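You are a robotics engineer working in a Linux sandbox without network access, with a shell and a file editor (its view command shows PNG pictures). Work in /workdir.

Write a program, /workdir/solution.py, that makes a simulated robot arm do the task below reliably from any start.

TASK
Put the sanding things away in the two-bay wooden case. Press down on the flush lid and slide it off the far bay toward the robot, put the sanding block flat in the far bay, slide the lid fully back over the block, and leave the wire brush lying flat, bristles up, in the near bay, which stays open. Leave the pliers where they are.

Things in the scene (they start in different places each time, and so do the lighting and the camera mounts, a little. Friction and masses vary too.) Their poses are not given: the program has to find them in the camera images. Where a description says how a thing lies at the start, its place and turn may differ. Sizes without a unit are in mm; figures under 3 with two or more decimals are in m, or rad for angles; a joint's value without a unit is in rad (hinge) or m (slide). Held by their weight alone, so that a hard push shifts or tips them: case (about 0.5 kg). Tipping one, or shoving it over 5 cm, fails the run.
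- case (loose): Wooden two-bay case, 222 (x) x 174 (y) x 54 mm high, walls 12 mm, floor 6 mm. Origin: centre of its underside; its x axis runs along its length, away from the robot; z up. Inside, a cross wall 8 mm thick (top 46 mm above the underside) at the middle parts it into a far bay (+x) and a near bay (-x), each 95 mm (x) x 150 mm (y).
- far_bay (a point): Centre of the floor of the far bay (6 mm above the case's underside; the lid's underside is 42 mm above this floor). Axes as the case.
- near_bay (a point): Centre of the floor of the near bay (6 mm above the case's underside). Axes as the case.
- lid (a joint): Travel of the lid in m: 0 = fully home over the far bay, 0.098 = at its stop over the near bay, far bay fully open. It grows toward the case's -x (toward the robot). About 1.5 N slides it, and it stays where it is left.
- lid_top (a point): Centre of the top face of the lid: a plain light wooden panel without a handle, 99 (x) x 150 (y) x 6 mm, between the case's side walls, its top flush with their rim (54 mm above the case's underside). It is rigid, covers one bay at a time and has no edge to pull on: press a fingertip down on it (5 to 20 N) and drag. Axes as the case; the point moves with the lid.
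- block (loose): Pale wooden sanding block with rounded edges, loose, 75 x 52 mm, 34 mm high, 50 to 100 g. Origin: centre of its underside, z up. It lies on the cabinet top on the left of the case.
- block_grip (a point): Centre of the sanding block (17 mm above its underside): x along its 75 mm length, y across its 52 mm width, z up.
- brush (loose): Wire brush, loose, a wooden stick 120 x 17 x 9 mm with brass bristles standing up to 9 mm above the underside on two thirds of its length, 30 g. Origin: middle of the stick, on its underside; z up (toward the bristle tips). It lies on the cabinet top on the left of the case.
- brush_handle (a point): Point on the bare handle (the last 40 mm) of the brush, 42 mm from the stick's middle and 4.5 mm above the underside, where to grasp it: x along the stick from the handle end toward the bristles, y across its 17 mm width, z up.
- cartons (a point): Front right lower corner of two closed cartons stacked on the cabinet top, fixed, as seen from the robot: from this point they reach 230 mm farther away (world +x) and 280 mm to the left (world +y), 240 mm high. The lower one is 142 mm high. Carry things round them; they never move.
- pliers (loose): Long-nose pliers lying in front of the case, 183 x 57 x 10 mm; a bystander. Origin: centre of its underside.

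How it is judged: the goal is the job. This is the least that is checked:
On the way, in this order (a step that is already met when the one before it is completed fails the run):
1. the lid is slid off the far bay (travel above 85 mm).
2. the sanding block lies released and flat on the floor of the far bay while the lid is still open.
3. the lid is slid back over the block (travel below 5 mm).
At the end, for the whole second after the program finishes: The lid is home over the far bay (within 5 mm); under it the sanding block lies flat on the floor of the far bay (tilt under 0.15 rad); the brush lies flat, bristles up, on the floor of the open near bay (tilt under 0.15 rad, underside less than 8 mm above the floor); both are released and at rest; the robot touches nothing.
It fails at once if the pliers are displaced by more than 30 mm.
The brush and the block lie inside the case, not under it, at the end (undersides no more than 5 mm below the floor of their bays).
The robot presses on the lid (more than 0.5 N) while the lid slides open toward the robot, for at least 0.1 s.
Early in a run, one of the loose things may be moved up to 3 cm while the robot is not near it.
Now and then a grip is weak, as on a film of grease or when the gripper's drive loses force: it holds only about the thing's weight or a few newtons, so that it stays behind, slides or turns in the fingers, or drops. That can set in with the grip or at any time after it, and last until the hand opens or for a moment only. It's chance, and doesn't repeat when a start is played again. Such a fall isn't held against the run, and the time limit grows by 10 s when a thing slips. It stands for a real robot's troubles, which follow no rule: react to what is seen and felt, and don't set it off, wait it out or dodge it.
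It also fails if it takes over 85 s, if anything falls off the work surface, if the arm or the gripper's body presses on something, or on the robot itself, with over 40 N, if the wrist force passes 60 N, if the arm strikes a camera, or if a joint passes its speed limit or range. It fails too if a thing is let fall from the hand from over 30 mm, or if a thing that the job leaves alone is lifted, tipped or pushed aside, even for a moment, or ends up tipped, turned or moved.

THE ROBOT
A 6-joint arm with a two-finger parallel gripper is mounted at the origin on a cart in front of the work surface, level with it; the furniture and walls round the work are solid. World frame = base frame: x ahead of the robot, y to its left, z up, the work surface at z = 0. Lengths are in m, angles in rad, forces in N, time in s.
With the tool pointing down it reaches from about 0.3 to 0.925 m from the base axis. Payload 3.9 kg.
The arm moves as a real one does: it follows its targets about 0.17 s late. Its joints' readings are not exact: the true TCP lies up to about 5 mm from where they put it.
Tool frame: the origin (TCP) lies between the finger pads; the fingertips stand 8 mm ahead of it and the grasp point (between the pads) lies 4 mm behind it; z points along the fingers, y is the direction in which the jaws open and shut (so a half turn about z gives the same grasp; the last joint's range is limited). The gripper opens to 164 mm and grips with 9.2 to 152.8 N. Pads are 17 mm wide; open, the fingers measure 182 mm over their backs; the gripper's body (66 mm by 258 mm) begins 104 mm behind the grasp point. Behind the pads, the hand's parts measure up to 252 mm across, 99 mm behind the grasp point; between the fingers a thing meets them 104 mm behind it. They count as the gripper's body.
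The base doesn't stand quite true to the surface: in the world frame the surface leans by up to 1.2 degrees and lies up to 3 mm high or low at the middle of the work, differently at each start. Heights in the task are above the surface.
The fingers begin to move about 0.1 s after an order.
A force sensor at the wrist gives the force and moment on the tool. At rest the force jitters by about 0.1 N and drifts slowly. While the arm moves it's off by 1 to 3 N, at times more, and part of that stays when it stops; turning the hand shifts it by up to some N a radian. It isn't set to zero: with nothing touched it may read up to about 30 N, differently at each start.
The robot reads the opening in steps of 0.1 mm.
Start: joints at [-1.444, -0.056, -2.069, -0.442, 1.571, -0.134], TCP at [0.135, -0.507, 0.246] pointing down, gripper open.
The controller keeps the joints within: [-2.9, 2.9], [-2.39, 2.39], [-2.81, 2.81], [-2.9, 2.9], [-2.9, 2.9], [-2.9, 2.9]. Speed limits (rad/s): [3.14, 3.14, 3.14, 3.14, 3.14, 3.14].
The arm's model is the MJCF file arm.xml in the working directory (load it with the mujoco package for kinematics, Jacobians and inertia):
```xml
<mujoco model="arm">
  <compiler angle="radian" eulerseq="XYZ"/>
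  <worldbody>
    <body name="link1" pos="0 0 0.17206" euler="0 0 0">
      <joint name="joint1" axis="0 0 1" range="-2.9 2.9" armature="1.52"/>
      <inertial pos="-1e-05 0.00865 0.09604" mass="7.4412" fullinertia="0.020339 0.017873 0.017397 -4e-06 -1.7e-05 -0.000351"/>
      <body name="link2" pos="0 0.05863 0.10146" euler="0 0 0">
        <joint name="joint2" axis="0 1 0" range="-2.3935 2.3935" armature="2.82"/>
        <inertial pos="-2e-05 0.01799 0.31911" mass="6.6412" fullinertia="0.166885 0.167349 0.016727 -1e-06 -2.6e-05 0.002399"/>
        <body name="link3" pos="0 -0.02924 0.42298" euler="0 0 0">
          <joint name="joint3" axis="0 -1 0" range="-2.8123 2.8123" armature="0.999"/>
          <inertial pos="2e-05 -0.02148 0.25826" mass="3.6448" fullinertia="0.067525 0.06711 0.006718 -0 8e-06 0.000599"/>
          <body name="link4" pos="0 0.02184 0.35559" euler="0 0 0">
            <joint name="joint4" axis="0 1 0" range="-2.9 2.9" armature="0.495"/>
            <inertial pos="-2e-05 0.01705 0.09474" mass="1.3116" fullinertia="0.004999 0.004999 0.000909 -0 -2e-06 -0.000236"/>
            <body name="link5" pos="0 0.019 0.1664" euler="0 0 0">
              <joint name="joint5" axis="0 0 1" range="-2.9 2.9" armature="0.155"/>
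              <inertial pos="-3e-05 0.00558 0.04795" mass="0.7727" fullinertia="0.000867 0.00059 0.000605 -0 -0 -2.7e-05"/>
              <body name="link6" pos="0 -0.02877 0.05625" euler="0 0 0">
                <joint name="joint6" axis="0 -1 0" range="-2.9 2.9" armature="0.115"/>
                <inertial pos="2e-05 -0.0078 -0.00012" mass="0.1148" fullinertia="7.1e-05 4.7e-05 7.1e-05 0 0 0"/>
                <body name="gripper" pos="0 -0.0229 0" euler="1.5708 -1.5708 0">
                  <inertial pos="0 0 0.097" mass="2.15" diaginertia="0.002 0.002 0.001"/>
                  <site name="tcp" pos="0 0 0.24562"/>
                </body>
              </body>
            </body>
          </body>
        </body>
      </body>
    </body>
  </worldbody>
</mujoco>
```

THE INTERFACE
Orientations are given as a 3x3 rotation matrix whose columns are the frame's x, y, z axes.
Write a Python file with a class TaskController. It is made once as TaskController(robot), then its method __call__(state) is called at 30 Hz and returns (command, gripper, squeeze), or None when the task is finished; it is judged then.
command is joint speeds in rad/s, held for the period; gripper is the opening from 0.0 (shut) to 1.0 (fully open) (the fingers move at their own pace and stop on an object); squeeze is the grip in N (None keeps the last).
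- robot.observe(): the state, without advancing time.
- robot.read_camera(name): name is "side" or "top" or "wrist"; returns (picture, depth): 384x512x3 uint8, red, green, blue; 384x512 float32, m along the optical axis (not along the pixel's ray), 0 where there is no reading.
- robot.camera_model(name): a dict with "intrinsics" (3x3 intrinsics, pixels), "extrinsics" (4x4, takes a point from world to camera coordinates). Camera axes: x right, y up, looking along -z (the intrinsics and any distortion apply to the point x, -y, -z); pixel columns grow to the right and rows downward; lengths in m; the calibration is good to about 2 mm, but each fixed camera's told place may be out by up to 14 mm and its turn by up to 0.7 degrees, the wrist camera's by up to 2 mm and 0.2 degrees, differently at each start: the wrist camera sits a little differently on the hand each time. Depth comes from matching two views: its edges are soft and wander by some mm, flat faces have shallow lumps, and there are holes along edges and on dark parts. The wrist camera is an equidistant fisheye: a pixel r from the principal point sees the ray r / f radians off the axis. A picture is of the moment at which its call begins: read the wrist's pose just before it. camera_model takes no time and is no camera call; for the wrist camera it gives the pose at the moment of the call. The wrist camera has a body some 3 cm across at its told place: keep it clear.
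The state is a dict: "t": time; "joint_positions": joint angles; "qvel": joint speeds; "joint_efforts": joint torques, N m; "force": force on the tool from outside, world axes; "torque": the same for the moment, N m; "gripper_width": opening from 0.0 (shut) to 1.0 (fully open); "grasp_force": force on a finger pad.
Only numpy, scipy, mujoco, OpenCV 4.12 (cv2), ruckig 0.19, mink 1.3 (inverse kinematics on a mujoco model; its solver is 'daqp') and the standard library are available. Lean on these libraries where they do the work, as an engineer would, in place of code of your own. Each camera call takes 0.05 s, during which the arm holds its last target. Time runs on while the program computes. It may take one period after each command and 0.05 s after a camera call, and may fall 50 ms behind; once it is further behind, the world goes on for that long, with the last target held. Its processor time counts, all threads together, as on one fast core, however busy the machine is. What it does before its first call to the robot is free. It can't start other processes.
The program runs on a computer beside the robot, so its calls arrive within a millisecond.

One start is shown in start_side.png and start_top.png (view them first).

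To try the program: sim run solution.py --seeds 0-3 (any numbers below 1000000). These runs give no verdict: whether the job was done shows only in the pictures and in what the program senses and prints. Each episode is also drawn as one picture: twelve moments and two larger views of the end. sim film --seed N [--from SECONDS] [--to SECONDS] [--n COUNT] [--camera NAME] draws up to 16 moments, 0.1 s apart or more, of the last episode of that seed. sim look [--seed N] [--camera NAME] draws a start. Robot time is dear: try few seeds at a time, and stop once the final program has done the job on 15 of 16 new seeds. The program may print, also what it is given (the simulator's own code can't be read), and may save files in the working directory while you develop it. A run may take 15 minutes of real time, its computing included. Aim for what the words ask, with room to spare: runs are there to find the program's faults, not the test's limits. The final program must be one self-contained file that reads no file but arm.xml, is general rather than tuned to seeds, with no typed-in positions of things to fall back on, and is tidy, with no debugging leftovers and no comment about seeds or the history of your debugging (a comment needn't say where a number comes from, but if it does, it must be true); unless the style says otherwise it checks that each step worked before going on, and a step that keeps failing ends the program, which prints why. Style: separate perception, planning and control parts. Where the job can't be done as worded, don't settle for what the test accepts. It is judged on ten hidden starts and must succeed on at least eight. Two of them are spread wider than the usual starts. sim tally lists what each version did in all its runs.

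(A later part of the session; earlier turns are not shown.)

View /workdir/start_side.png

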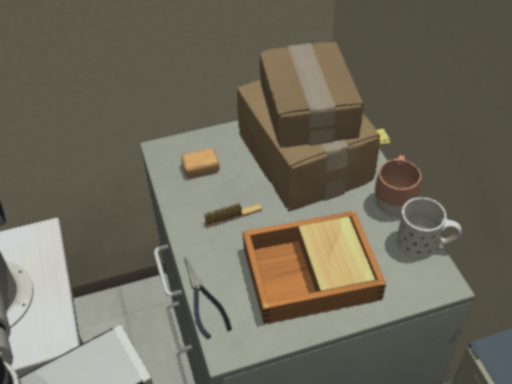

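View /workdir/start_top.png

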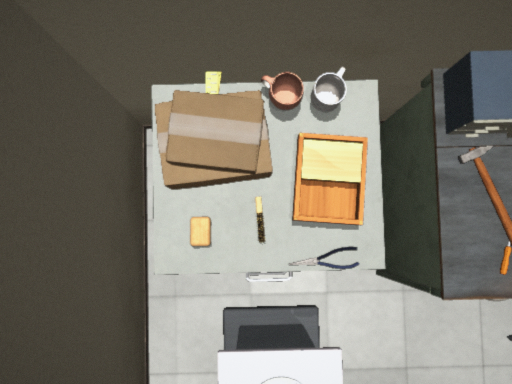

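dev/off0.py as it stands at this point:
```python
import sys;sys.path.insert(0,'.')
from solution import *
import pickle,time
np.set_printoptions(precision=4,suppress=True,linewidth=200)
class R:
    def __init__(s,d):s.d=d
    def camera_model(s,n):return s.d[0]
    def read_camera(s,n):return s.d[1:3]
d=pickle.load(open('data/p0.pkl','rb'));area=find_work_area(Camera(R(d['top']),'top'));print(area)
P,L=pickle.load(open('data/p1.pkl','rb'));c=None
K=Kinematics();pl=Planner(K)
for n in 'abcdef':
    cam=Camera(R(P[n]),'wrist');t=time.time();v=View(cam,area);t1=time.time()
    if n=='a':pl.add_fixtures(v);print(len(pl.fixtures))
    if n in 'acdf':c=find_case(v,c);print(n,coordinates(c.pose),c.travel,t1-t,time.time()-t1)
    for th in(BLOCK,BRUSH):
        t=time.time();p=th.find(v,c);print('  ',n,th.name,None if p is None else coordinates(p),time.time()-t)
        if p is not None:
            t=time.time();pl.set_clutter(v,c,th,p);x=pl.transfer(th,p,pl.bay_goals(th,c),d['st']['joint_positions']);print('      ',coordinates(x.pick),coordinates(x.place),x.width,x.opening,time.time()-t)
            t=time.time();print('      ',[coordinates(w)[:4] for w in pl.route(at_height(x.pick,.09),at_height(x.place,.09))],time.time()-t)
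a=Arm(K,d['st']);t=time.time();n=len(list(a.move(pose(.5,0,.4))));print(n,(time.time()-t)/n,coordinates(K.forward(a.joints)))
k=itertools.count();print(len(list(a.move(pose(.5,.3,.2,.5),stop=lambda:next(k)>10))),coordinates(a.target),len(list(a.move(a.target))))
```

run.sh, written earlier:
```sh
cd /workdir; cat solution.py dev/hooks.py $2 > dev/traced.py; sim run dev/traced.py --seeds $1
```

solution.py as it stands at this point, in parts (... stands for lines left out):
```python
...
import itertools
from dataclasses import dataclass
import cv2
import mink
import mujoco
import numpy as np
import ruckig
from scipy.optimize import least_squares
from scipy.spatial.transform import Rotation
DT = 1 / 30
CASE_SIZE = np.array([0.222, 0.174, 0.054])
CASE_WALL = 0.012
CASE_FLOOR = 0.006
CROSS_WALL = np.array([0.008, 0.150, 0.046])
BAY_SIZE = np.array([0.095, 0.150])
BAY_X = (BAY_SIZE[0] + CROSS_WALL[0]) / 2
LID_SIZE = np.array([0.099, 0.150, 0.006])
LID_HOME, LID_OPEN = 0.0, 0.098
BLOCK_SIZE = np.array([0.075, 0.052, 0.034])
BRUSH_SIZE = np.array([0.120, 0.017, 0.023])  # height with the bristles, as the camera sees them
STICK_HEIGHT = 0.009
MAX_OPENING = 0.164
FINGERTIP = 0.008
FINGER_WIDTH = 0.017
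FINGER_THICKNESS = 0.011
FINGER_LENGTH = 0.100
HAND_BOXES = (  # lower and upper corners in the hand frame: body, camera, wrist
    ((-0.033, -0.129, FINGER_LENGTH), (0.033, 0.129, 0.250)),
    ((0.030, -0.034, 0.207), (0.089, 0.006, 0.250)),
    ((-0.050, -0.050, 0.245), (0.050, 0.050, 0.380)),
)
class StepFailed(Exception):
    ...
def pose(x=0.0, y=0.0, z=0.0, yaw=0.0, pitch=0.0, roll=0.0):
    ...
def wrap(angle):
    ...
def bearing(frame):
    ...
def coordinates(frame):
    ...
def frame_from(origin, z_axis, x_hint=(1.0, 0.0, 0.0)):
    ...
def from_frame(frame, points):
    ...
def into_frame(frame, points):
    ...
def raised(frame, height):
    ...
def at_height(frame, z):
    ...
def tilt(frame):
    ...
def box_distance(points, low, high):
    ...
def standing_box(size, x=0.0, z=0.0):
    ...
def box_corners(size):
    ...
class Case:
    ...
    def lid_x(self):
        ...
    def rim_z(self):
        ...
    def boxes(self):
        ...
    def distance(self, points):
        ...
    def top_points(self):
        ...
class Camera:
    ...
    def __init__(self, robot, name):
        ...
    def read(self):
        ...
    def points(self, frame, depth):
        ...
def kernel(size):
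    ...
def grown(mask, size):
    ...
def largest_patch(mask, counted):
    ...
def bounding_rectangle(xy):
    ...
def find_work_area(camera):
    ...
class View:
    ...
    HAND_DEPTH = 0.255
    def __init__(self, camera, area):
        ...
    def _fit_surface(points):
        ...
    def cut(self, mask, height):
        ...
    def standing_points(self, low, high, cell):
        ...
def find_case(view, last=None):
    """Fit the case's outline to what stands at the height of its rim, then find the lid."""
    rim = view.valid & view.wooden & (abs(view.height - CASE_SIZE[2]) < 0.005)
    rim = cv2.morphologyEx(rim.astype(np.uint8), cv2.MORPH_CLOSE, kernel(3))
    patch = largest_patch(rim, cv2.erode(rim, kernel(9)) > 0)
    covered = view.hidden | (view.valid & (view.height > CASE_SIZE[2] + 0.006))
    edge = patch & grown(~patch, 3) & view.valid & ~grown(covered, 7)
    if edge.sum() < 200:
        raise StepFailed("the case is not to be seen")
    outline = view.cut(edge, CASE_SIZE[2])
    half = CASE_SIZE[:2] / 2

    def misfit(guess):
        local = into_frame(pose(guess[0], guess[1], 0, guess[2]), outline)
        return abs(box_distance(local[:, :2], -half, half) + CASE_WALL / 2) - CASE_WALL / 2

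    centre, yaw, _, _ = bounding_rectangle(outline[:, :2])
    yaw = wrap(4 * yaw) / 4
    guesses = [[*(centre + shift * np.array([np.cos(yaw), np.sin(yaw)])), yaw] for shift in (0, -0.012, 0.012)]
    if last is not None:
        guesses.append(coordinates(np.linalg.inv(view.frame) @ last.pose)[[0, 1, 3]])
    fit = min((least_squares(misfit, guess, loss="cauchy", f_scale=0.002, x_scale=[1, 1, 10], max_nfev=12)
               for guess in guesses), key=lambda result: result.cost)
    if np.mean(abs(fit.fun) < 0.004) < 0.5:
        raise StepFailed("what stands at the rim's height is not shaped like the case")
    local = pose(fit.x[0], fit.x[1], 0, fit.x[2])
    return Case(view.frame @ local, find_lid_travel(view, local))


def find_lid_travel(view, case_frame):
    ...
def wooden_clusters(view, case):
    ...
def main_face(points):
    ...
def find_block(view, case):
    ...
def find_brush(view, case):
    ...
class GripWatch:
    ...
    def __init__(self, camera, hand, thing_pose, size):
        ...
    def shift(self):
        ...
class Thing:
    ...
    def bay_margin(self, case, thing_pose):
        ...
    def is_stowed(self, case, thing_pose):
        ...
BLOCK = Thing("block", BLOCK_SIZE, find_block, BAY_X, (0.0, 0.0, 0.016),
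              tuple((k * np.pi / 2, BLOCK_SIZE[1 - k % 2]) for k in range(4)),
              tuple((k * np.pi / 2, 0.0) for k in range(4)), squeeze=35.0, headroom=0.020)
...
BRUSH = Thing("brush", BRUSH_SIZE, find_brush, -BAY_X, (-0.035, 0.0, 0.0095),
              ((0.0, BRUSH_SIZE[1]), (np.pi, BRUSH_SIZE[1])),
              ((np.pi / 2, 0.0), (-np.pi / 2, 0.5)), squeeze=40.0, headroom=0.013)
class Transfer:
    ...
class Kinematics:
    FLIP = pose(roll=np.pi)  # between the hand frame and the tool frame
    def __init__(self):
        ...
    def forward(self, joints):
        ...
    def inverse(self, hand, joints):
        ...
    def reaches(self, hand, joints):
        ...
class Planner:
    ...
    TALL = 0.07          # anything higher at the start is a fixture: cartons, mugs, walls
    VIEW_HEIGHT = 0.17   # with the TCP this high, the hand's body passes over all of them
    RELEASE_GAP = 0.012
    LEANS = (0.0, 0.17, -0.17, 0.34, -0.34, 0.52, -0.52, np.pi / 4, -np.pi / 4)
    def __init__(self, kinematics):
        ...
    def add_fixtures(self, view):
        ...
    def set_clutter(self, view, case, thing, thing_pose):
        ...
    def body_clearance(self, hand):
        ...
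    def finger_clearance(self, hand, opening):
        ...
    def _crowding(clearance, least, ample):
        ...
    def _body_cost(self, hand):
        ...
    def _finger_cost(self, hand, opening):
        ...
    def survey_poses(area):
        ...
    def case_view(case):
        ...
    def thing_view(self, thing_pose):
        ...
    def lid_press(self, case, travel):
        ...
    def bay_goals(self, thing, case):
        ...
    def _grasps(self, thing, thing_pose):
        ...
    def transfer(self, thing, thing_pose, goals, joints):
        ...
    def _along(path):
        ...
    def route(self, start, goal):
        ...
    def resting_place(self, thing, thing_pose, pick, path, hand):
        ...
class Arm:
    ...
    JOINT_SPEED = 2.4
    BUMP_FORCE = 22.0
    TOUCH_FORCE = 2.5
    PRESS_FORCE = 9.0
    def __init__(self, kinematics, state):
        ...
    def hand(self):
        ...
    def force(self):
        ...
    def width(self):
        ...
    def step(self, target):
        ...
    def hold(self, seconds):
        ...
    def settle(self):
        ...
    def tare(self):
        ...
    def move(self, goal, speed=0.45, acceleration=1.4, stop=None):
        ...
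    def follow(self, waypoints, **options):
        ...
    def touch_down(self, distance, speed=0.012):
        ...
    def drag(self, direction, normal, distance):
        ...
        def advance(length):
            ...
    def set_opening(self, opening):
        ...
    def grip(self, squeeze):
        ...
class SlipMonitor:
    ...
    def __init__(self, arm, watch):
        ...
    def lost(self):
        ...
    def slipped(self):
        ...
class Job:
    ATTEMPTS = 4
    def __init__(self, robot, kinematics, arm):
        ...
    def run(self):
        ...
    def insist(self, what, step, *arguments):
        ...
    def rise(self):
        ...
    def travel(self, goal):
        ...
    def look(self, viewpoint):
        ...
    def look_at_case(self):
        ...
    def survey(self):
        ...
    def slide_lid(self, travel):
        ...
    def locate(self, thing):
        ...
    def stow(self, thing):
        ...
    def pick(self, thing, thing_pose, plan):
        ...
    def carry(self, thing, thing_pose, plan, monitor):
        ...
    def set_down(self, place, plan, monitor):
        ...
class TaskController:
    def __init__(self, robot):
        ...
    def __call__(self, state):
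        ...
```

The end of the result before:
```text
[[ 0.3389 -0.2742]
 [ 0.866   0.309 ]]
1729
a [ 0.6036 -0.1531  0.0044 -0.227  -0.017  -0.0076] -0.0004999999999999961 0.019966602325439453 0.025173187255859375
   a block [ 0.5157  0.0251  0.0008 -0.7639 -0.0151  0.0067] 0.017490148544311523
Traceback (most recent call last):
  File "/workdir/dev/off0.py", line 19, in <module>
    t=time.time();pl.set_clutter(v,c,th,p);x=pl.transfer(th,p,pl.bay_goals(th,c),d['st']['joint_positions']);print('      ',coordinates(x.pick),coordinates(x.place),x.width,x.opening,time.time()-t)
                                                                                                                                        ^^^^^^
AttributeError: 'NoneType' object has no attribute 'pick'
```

```bash
cd /workdir; ls dev; wc -l solution.py; head -10 dev/off0.py > dev/off1.py; cat >> dev/off1.py <<'E'
import solution
K=Kinematics();pl=Planner(K)
ls=solution.least_squares
def l2(f,g,**k):
    r=ls(f,g,**k);print(np.array(g),r.x,r.cost,r.nfev,len(r.fun),np.percentile(r.fun,[5,25,50,75,95]));return r
solution.least_squares=l2
v=View(Camera(R(P['a']),'wrist'),area);c=find_case(v);pl.add_fixtures(v)
rim = v.valid & v.wooden & (abs(v.height - CASE_SIZE[2]) < 0.005)
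im=np.zeros((900,900,3),'u1');q=into_frame(c.pose,v.world[rim]);q=q[(abs(q[:,:2])<.149).all(1)];im[(450-q[:,0]*3000).astype(int),(450-q[:,1]*3000).astype(int)]=255
cv2.rectangle(im,(450-261,450-333),(450+261,450+333),(0,0,255));cv2.imwrite('pics/m.png',cv2.dilate(im,kernel(2)))
p=find_block(v,c);pl.set_clutter(v,c,BLOCK,p);j=d['st']['joint_positions']
print([round(g[0],2) for g in pl.bay_goals(BLOCK,c)])
for cost,grip,w,o in pl._grasps(BLOCK,p):
    pla=c.pose@pose(BAY_X,0,.006)@grip
    print(cost,coordinates(p@grip),w,o,K.reaches(p@grip,j),K.reaches(pla,j),pl.body_clearance(pla),pl.finger_clearance(pla,w+.012))
h=p@pose(z=.016);print(pl.body_clearance(h),pl.finger_clearance(h,.078))
E
python dev/off1.py
```

View /workdir/pics/m.png

```text
hooks.py
off0.py
probe0.py
probe1.py
run.sh
v0.py
v1.py
v2.py
989 solution.py
[[ 0.3389 -0.2742]
 [ 0.866   0.309 ]]
[ 0.6063 -0.1527 -0.202 ] [ 0.6037 -0.1532 -0.2272] 0.0027316344482557577 12 941 [-0.0054 -0.0035 -0.0015  0.0006  0.0447]
[ 0.5946 -0.1503 -0.202 ] [ 0.614  -0.1555 -0.2238] 0.002828669851021249 12 941 [-0.0051 -0.0028 -0.0008  0.0018  0.0446]
[ 0.6181 -0.1551 -0.202 ] [ 0.614  -0.1555 -0.2238] 0.002828669851106205 12 941 [-0.0051 -0.0028 -0.0008  0.0018  0.0446]
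[np.float64(0.08), np.float64(0.14), np.float64(0.14), np.float64(0.21), np.float64(0.21), np.float64(1.81), np.float64(1.87), np.float64(1.87), np.float64(1.94), np.float64(1.94), np.float64(1.81), np.float64(1.87), np.float64(1.87), np.float64(1.94), np.float64(1.94), 0.0, 0.06, 0.06, 0.12, 0.12, 0.15, 0.21, 0.21, np.float64(0.6), np.float64(0.6), 0.15, 0.21, 0.21, np.float64(0.6), np.float64(0.6), np.float64(0.08), np.float64(0.14), np.float64(0.14), np.float64(0.21), np.float64(0.21), np.float64(1.81), np.float64(1.87), np.float64(1.87), np.float64(1.94), np.float64(1.94), np.float64(1.81), np.float64(1.87), np.float64(1.87), np.float64(1.94), np.float64(1.94), 0.0, 0.06, 0.06, 0.12, 0.12, 0.15, 0.21, 0.21, np.float64(0.6), np.float64(0.6), 0.15, 0.21, 0.21, np.float64(0.6), np.float64(0.6)]
1.0100817570883887 [ 0.5154  0.0252  0.0196 -0.7707 -0.8005  0.0096] 0.052 0.078 False False 0.01843448918101436 -0.007473684210526306
0.5445672213727708 [ 0.5154  0.0252  0.0174  0.8096 -0.1766 -0.0153] 0.075 0.10099999999999999 True True 0.03 -0.006999999999999985
0.4614911251546163 [ 0.5154  0.0252  0.0181  0.8123 -0.3466 -0.016 ] 0.075 0.10099999999999999 True True 0.03 -0.006499999999999964
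0.6418688834031455 [ 0.5154  0.0252  0.0187  0.8156 -0.5266 -0.0174] 0.075 0.10099999999999999 True True 0.03 -0.007000000000000103
1.2354638328252192 [ 0.5154  0.0252  0.0196  2.3709  0.8005 -0.0096] 0.052 0.078 False False 0.018434489181014358 -0.007473684210526299
1.19658827823169 [ 0.5154  0.0252  0.0168 -2.3346  0.0067  0.0151] 0.075 0.10099999999999999 True True 0.03 -0.006999999999999944
0.5344150160393577 [ 0.5154  0.0252  0.0174 -2.332   0.1766  0.0153] 0.075 0.10099999999999999 True True 0.03 -0.006999999999999985
0.7036815819462985 [ 0.5154  0.0252  0.0181 -2.3293  0.3466  0.016 ] 0.075 0.10099999999999999 True True 0.03 -0.006499999999999957
0.8830655623404848 [ 0.5154  0.0252  0.0187 -2.326   0.5266  0.0174] 0.075 0.10099999999999999 True True 0.03 -0.007000000000000103
-0.022757090881016726 0.02
```

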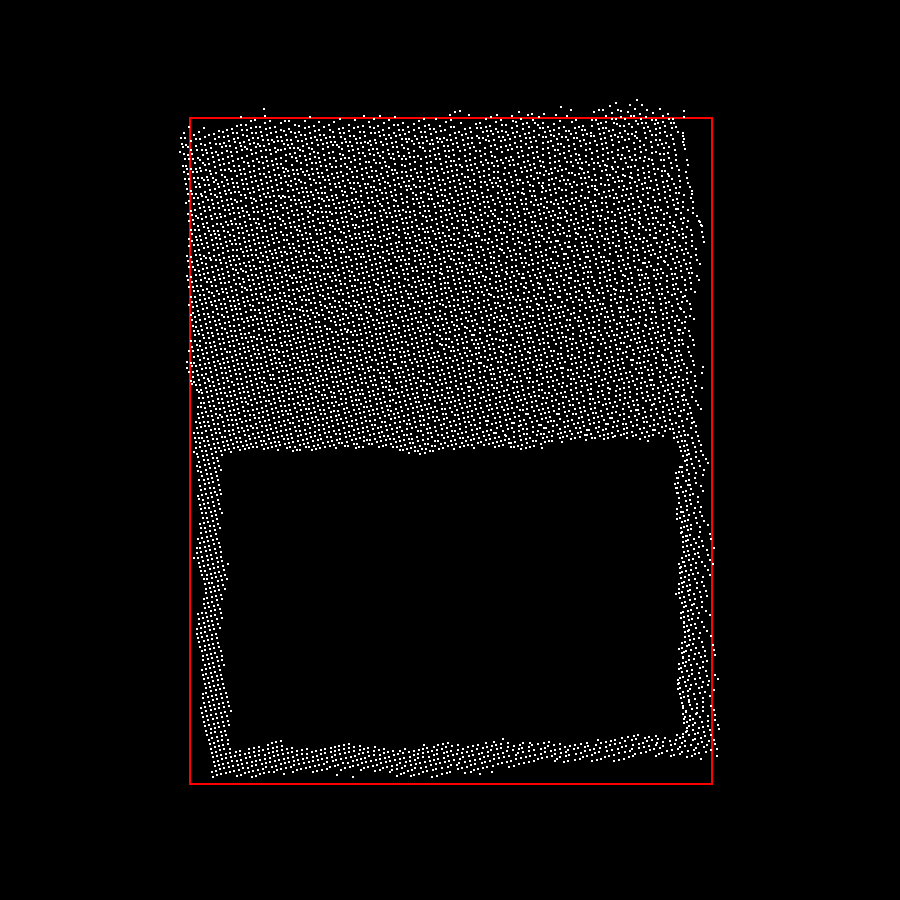

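```bash
cd /workdir; python - <<'E'
s=open('solution.py').read()
s=s.replace('''        local = into_frame(pose(guess[0], guess[1], 0, guess[2]), outline)
        return abs(box_distance(local[:, :2], -half, half) + CASE_WALL / 2) - CASE_WALL / 2
''','''        x, y, turn, inset = guess  # soft depth edges make the walls look thinner by the inset
        local = into_frame(pose(x, y, 0, turn), outline)
        return abs(box_distance(local[:, :2], -half, half) + CASE_WALL / 2) - CASE_WALL / 2 + inset
''')
s=s.replace('''    fit = min((least_squares(misfit, guess, loss="cauchy", f_scale=0.002, x_scale=[1, 1, 10], max_nfev=12)
               for guess in guesses), key=lambda result: result.cost)
''','''    fits = [least_squares(misfit, [*guess, 0.002], loss="cauchy", f_scale=0.002, x_scale=[1, 1, 10, 1], max_nfev=30)
            for guess in guesses]
    fit = min(fits, key=lambda result: result.cost)
''')
open('solution.py','w').write(s)
E
python dev/off1.py | cut -c1-200 | head -4; python dev/off0.py
```

```text
[[ 0.3389 -0.2742]
 [ 0.866   0.309 ]]
[ 0.6063 -0.1527 -0.202   0.002 ] [ 0.6069 -0.1524 -0.1887  0.003 ] 0.0019495438040459461 10 941 [-0.0022 -0.0009  0.0002  0.0018  0.0476]
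[ 0.5946 -0.1503 -0.202   0.002 ] [ 0.6069 -0.1524 -0.1887  0.003 ] 0.001949543804045712 11 941 [-0.0022 -0.0009  0.0002  0.0018  0.0476]
[[ 0.3389 -0.2742]
 [ 0.866   0.309 ]]
1729
a [ 0.6068 -0.1523  0.0045 -0.1885 -0.0167 -0.0082] 0.0017500000000000059 0.017446279525756836 0.0312657356262207
   a block [ 0.5157  0.0251  0.0008 -0.7639 -0.0151  0.0067] 0.020248889923095703
Traceback (most recent call last):
  File "/workdir/dev/off0.py", line 19, in <module>
    t=time.time();pl.set_clutter(v,c,th,p);x=pl.transfer(th,p,pl.bay_goals(th,c),d['st']['joint_positions']);print('      ',coordinates(x.pick),coordinates(x.place),x.width,x.opening,time.time()-t)
                                                                                                                                        ^^^^^^
AttributeError: 'NoneType' object has no attribute 'pick'
```

```bash
cd /workdir; cat >> dev/off1.py <<'E'
print('--')
for cost,grip,w,o in pl._grasps(BLOCK,p):
  for yw in(1.57,-1.57):
    pla=c.pose@pose(BAY_X,0,.006,yw)@grip
    print(coordinates(pla),w,K.reaches(pla,j),pl.body_clearance(pla),pl.finger_clearance(pla,w+.012))
import matplotlib;matplotlib.use('Agg');import matplotlib.pyplot as plt
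plt.figure(figsize=(12,9));A=np.vstack([pl.clutter,pl.fixtures]);A=A[np.argsort(A[:,2])];plt.scatter(-A[:,1],A[:,0],c=A[:,2],s=6,cmap='turbo');plt.axis('equal');plt.colorbar();plt.savefig('pics/m.png')
E
python dev/off1.py | sed -n '/--/,$p'
```

View /workdir/pics/m.png

```text
--
[ 0.657  -0.1617  0.0301  1.3979 -0.777  -0.0234] 0.052 True 0.019485201676763268 -0.00500278504983246
[ 0.657  -0.1617  0.0301 -1.7754 -0.7935  0.0237] 0.052 True -0.0348675835671618 -0.005002785049832516
[ 0.657  -0.1617  0.028  -3.3323 -0.1533  0.0083] 0.075 False 0.03 -0.005927149140252816
[ 0.657  -0.1617  0.028  -0.1863 -0.1866 -0.0084] 0.075 True 0.03 -0.005927057256401587
[ 0.657  -0.1617  0.0286 -3.3338 -0.3233  0.0087] 0.075 False 0.03 -0.00553969234095905
[ 0.657  -0.1617  0.0286 -0.1848 -0.3566 -0.0088] 0.075 True 0.03 -0.005430912990965491
[ 0.657  -0.1617  0.0293 -3.3356 -0.5033  0.0094] 0.075 False 0.03 -0.005933213474434582
[ 0.657  -0.1617  0.0293 -0.183  -0.5366 -0.0096] 0.075 False 0.03 -0.005933121590583332
[ 0.657  -0.1617  0.0301 -3.339  -0.7687  0.0114] 0.075 False 0.009399819692872922 -0.005945342142798023
[ 0.657  -0.1617  0.0301 -0.1793 -0.802  -0.0119] 0.075 False 0.01842371307679422 -0.005945250258946787
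[ 0.657  -0.1617  0.0301 -1.7437  0.777   0.0234] 0.052 True 0.01948520167676326 -0.005002785049832467
[ 0.657  -0.1617  0.0301  1.3661  0.7935 -0.0237] 0.052 True -0.03486758356716185 -0.005002785049832516
[ 0.657  -0.1617  0.0273 -0.1893 -0.0167 -0.0082] 0.075 True 0.03 -0.005921084806071071
[ 0.657  -0.1617  0.0273 -3.3293  0.0167  0.0082] 0.075 False 0.03 -0.005921084806071057
[ 0.657  -0.1617  0.028  -0.1907  0.1533 -0.0083] 0.075 True 0.03 -0.005927149140252816
[ 0.657  -0.1617  0.028  -3.3279  0.1866  0.0084] 0.075 False 0.03 -0.005927057256401587
[ 0.657  -0.1617  0.0286 -0.1922  0.3233 -0.0087] 0.075 True 0.03 -0.005539692340959056
[ 0.657  -0.1617  0.0286 -3.3264  0.3566  0.0088] 0.075 False 0.03 -0.005430912990965486
[ 0.657  -0.1617  0.0293 -0.194   0.5033 -0.0094] 0.075 True 0.03 -0.005933213474434582
[ 0.657  -0.1617  0.0293 -3.3245  0.5366  0.0096] 0.075 False 0.03 -0.005933121590583332
[ 0.657  -0.1617  0.0301 -0.1974  0.7687 -0.0114] 0.075 True 0.009399819692872922 -0.00594534214279803
[ 0.657  -0.1617  0.0301 -3.3209  0.802   0.0119] 0.075 False 0.01842371307679422 -0.00594525025894678
Traceback (most recent call last):
  File "/workdir/dev/off1.py", line 32, in <module>
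    import matplotlib;matplotlib.use('Agg');import matplotlib.pyplot as plt
    ^^^^^^^^^^^^^^^^^
ModuleNotFoundError: No module named 'matplotlib'
```

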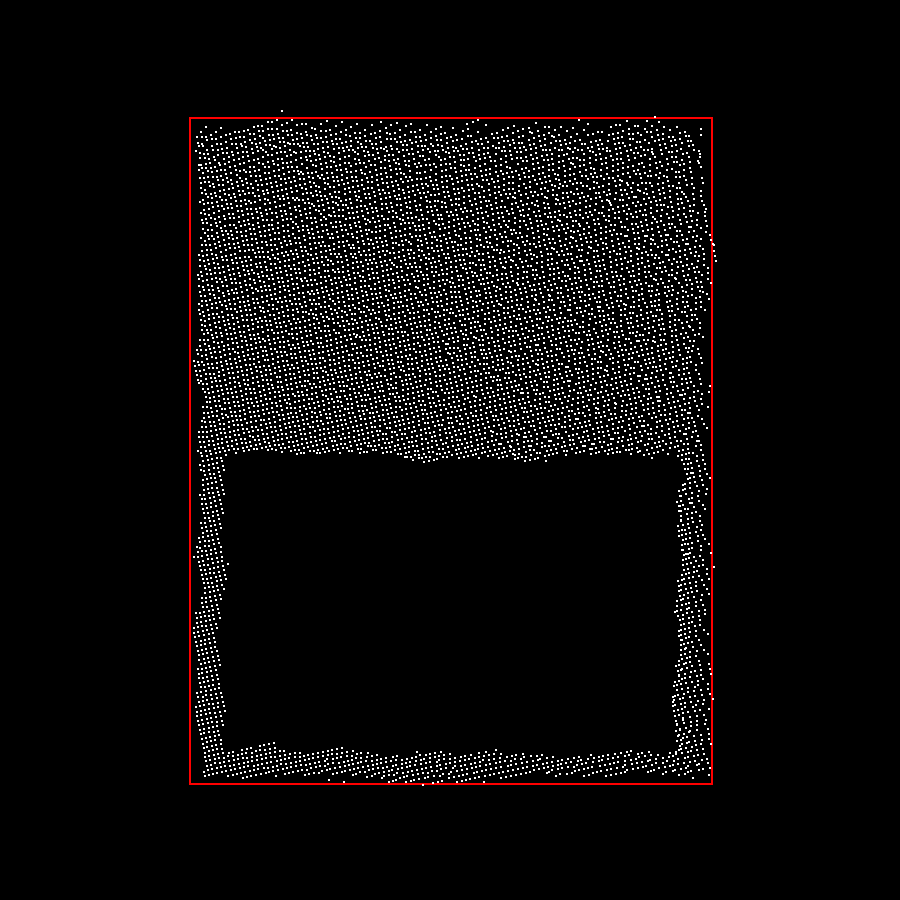

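```bash
cd /workdir; sed -i 's/t=time.time();pl.set_clutter(v,c,th,p);/t=time.time();pl.clutter=Case(c.pose,.098*(th is BLOCK)).top_points();/' dev/off0.py; python dev/off0.py && bash dev/run.sh 11
```

```text
[[ 0.3389 -0.2742]
 [ 0.866   0.309 ]]
1729
a [ 0.6068 -0.1523  0.0045 -0.1885 -0.0167 -0.0082] 0.0017500000000000059 0.021850109100341797 0.033742666244506836
   a block [ 0.5157  0.0251  0.0008 -0.7639 -0.0151  0.0067] 0.022100448608398438
       [ 0.5154  0.0252  0.0174  0.8096 -0.1766 -0.0153] [ 0.657  -0.1617  0.028  -0.1871 -0.1867 -0.0084] 0.075 0.10099999999999999 0.03292346000671387
       [array([ 0.5562, -0.0683,  0.09  ,  0.3112]), array([ 0.657 , -0.1617,  0.09  , -0.1871])] 0.002846240997314453
   a brush [ 0.4439  0.2772 -0.0036  2.9283  0.0169  0.0078] 0.021643400192260742
       [ 0.4779  0.2699  0.0064 -0.2132 -0.0169 -0.0078] [ 0.5494 -0.1769  0.0194 -1.7595 -0.0082  0.0167] 0.017 0.043 0.015678882598876953
       [array([ 0.42  , -0.0652,  0.09  , -1.3729]), array([ 0.5494, -0.1769,  0.09  , -1.7595])] 0.018058061599731445
   b block [ 0.522   0.0096  0.0013 -0.7272 -0.0332 -0.0197] 0.008367061614990234
       [ 0.5218  0.0102  0.018   0.8487 -0.1502 -0.0336] [ 0.657  -0.1617  0.028  -0.1871 -0.1867 -0.0084] 0.075 0.10099999999999999 0.029928922653198242
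       [array([ 0.5594, -0.0758,  0.09  ,  0.3308]), array([ 0.657 , -0.1617,  0.09  , -0.1871])] 0.0030350685119628906
   b brush [ 0.4473  0.2805 -0.0018  2.9614  0.0153  0.004 ] 0.008530139923095703
       [ 0.4816  0.2743  0.0082 -0.1802 -0.0153 -0.004 ] [ 0.5494 -0.1769  0.0194 -1.7595 -0.0082  0.0167] 0.017 0.043 0.014947891235351562
       [array([ 0.42  , -0.0641,  0.09  , -1.3646]), array([ 0.5494, -0.1769,  0.09  , -1.7595])] 0.017877817153930664
c [ 0.6055 -0.1501  0.0046 -0.1797 -0.0165 -0.0079] 0.0025000000000000066 0.022225379943847656 0.028198957443237305
   c block [ 0.5211  0.0065  0.001  -0.776  -0.0156  0.0247] 0.01708245277404785
       [ 0.5207  0.0063  0.017  -2.3465  0.0247  0.0156] [ 0.6559 -0.1591  0.0275 -0.1797 -0.0165 -0.0079] 0.075 0.10099999999999999 0.028947114944458008
       [array([ 0.6559, -0.1591,  0.09  , -0.1797])] 0.002643585205078125
   c brush [ 0.4462  0.2769 -0.0031  2.982   0.0163  0.0083] 0.017086505889892578
       [ 0.4806  0.2714  0.007  -0.1596 -0.0163 -0.0083] [ 0.5484 -0.1752  0.0196 -1.7506 -0.0079  0.0165] 0.017 0.043 0.01495051383972168
       [array([ 0.42  , -0.0635,  0.09  , -1.3529]), array([ 0.5484, -0.1752,  0.09  , -1.7506])] 0.018152236938476562
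d [ 0.6035 -0.1547  0.003  -0.18   -0.016  -0.0106] 0.000750000000000005 0.017203330993652344 0.026741981506347656
   d block None 0.026606321334838867
   d brush None 0.02294015884399414
   e block None 0.003227710723876953
   e brush [ 0.73    0.0156  0.0238  0.1171 -0.0124 -1.5847] 0.0031249523162841797
Traceback (most recent call last):
  File "/workdir/dev/off0.py", line 19, in <module>
    t=time.time();pl.clutter=Case(c.pose,.098*(th is BLOCK)).top_points();x=pl.transfer(th,p,pl.bay_goals(th,c),d['st']['joint_positions']);print('      ',coordinates(x.pick),coordinates(x.place),x.width,x.opening,time.time()-t)
                                                                                                                                                                       ^^^^^^
AttributeError: 'NoneType' object has no attribute 'pick'
```

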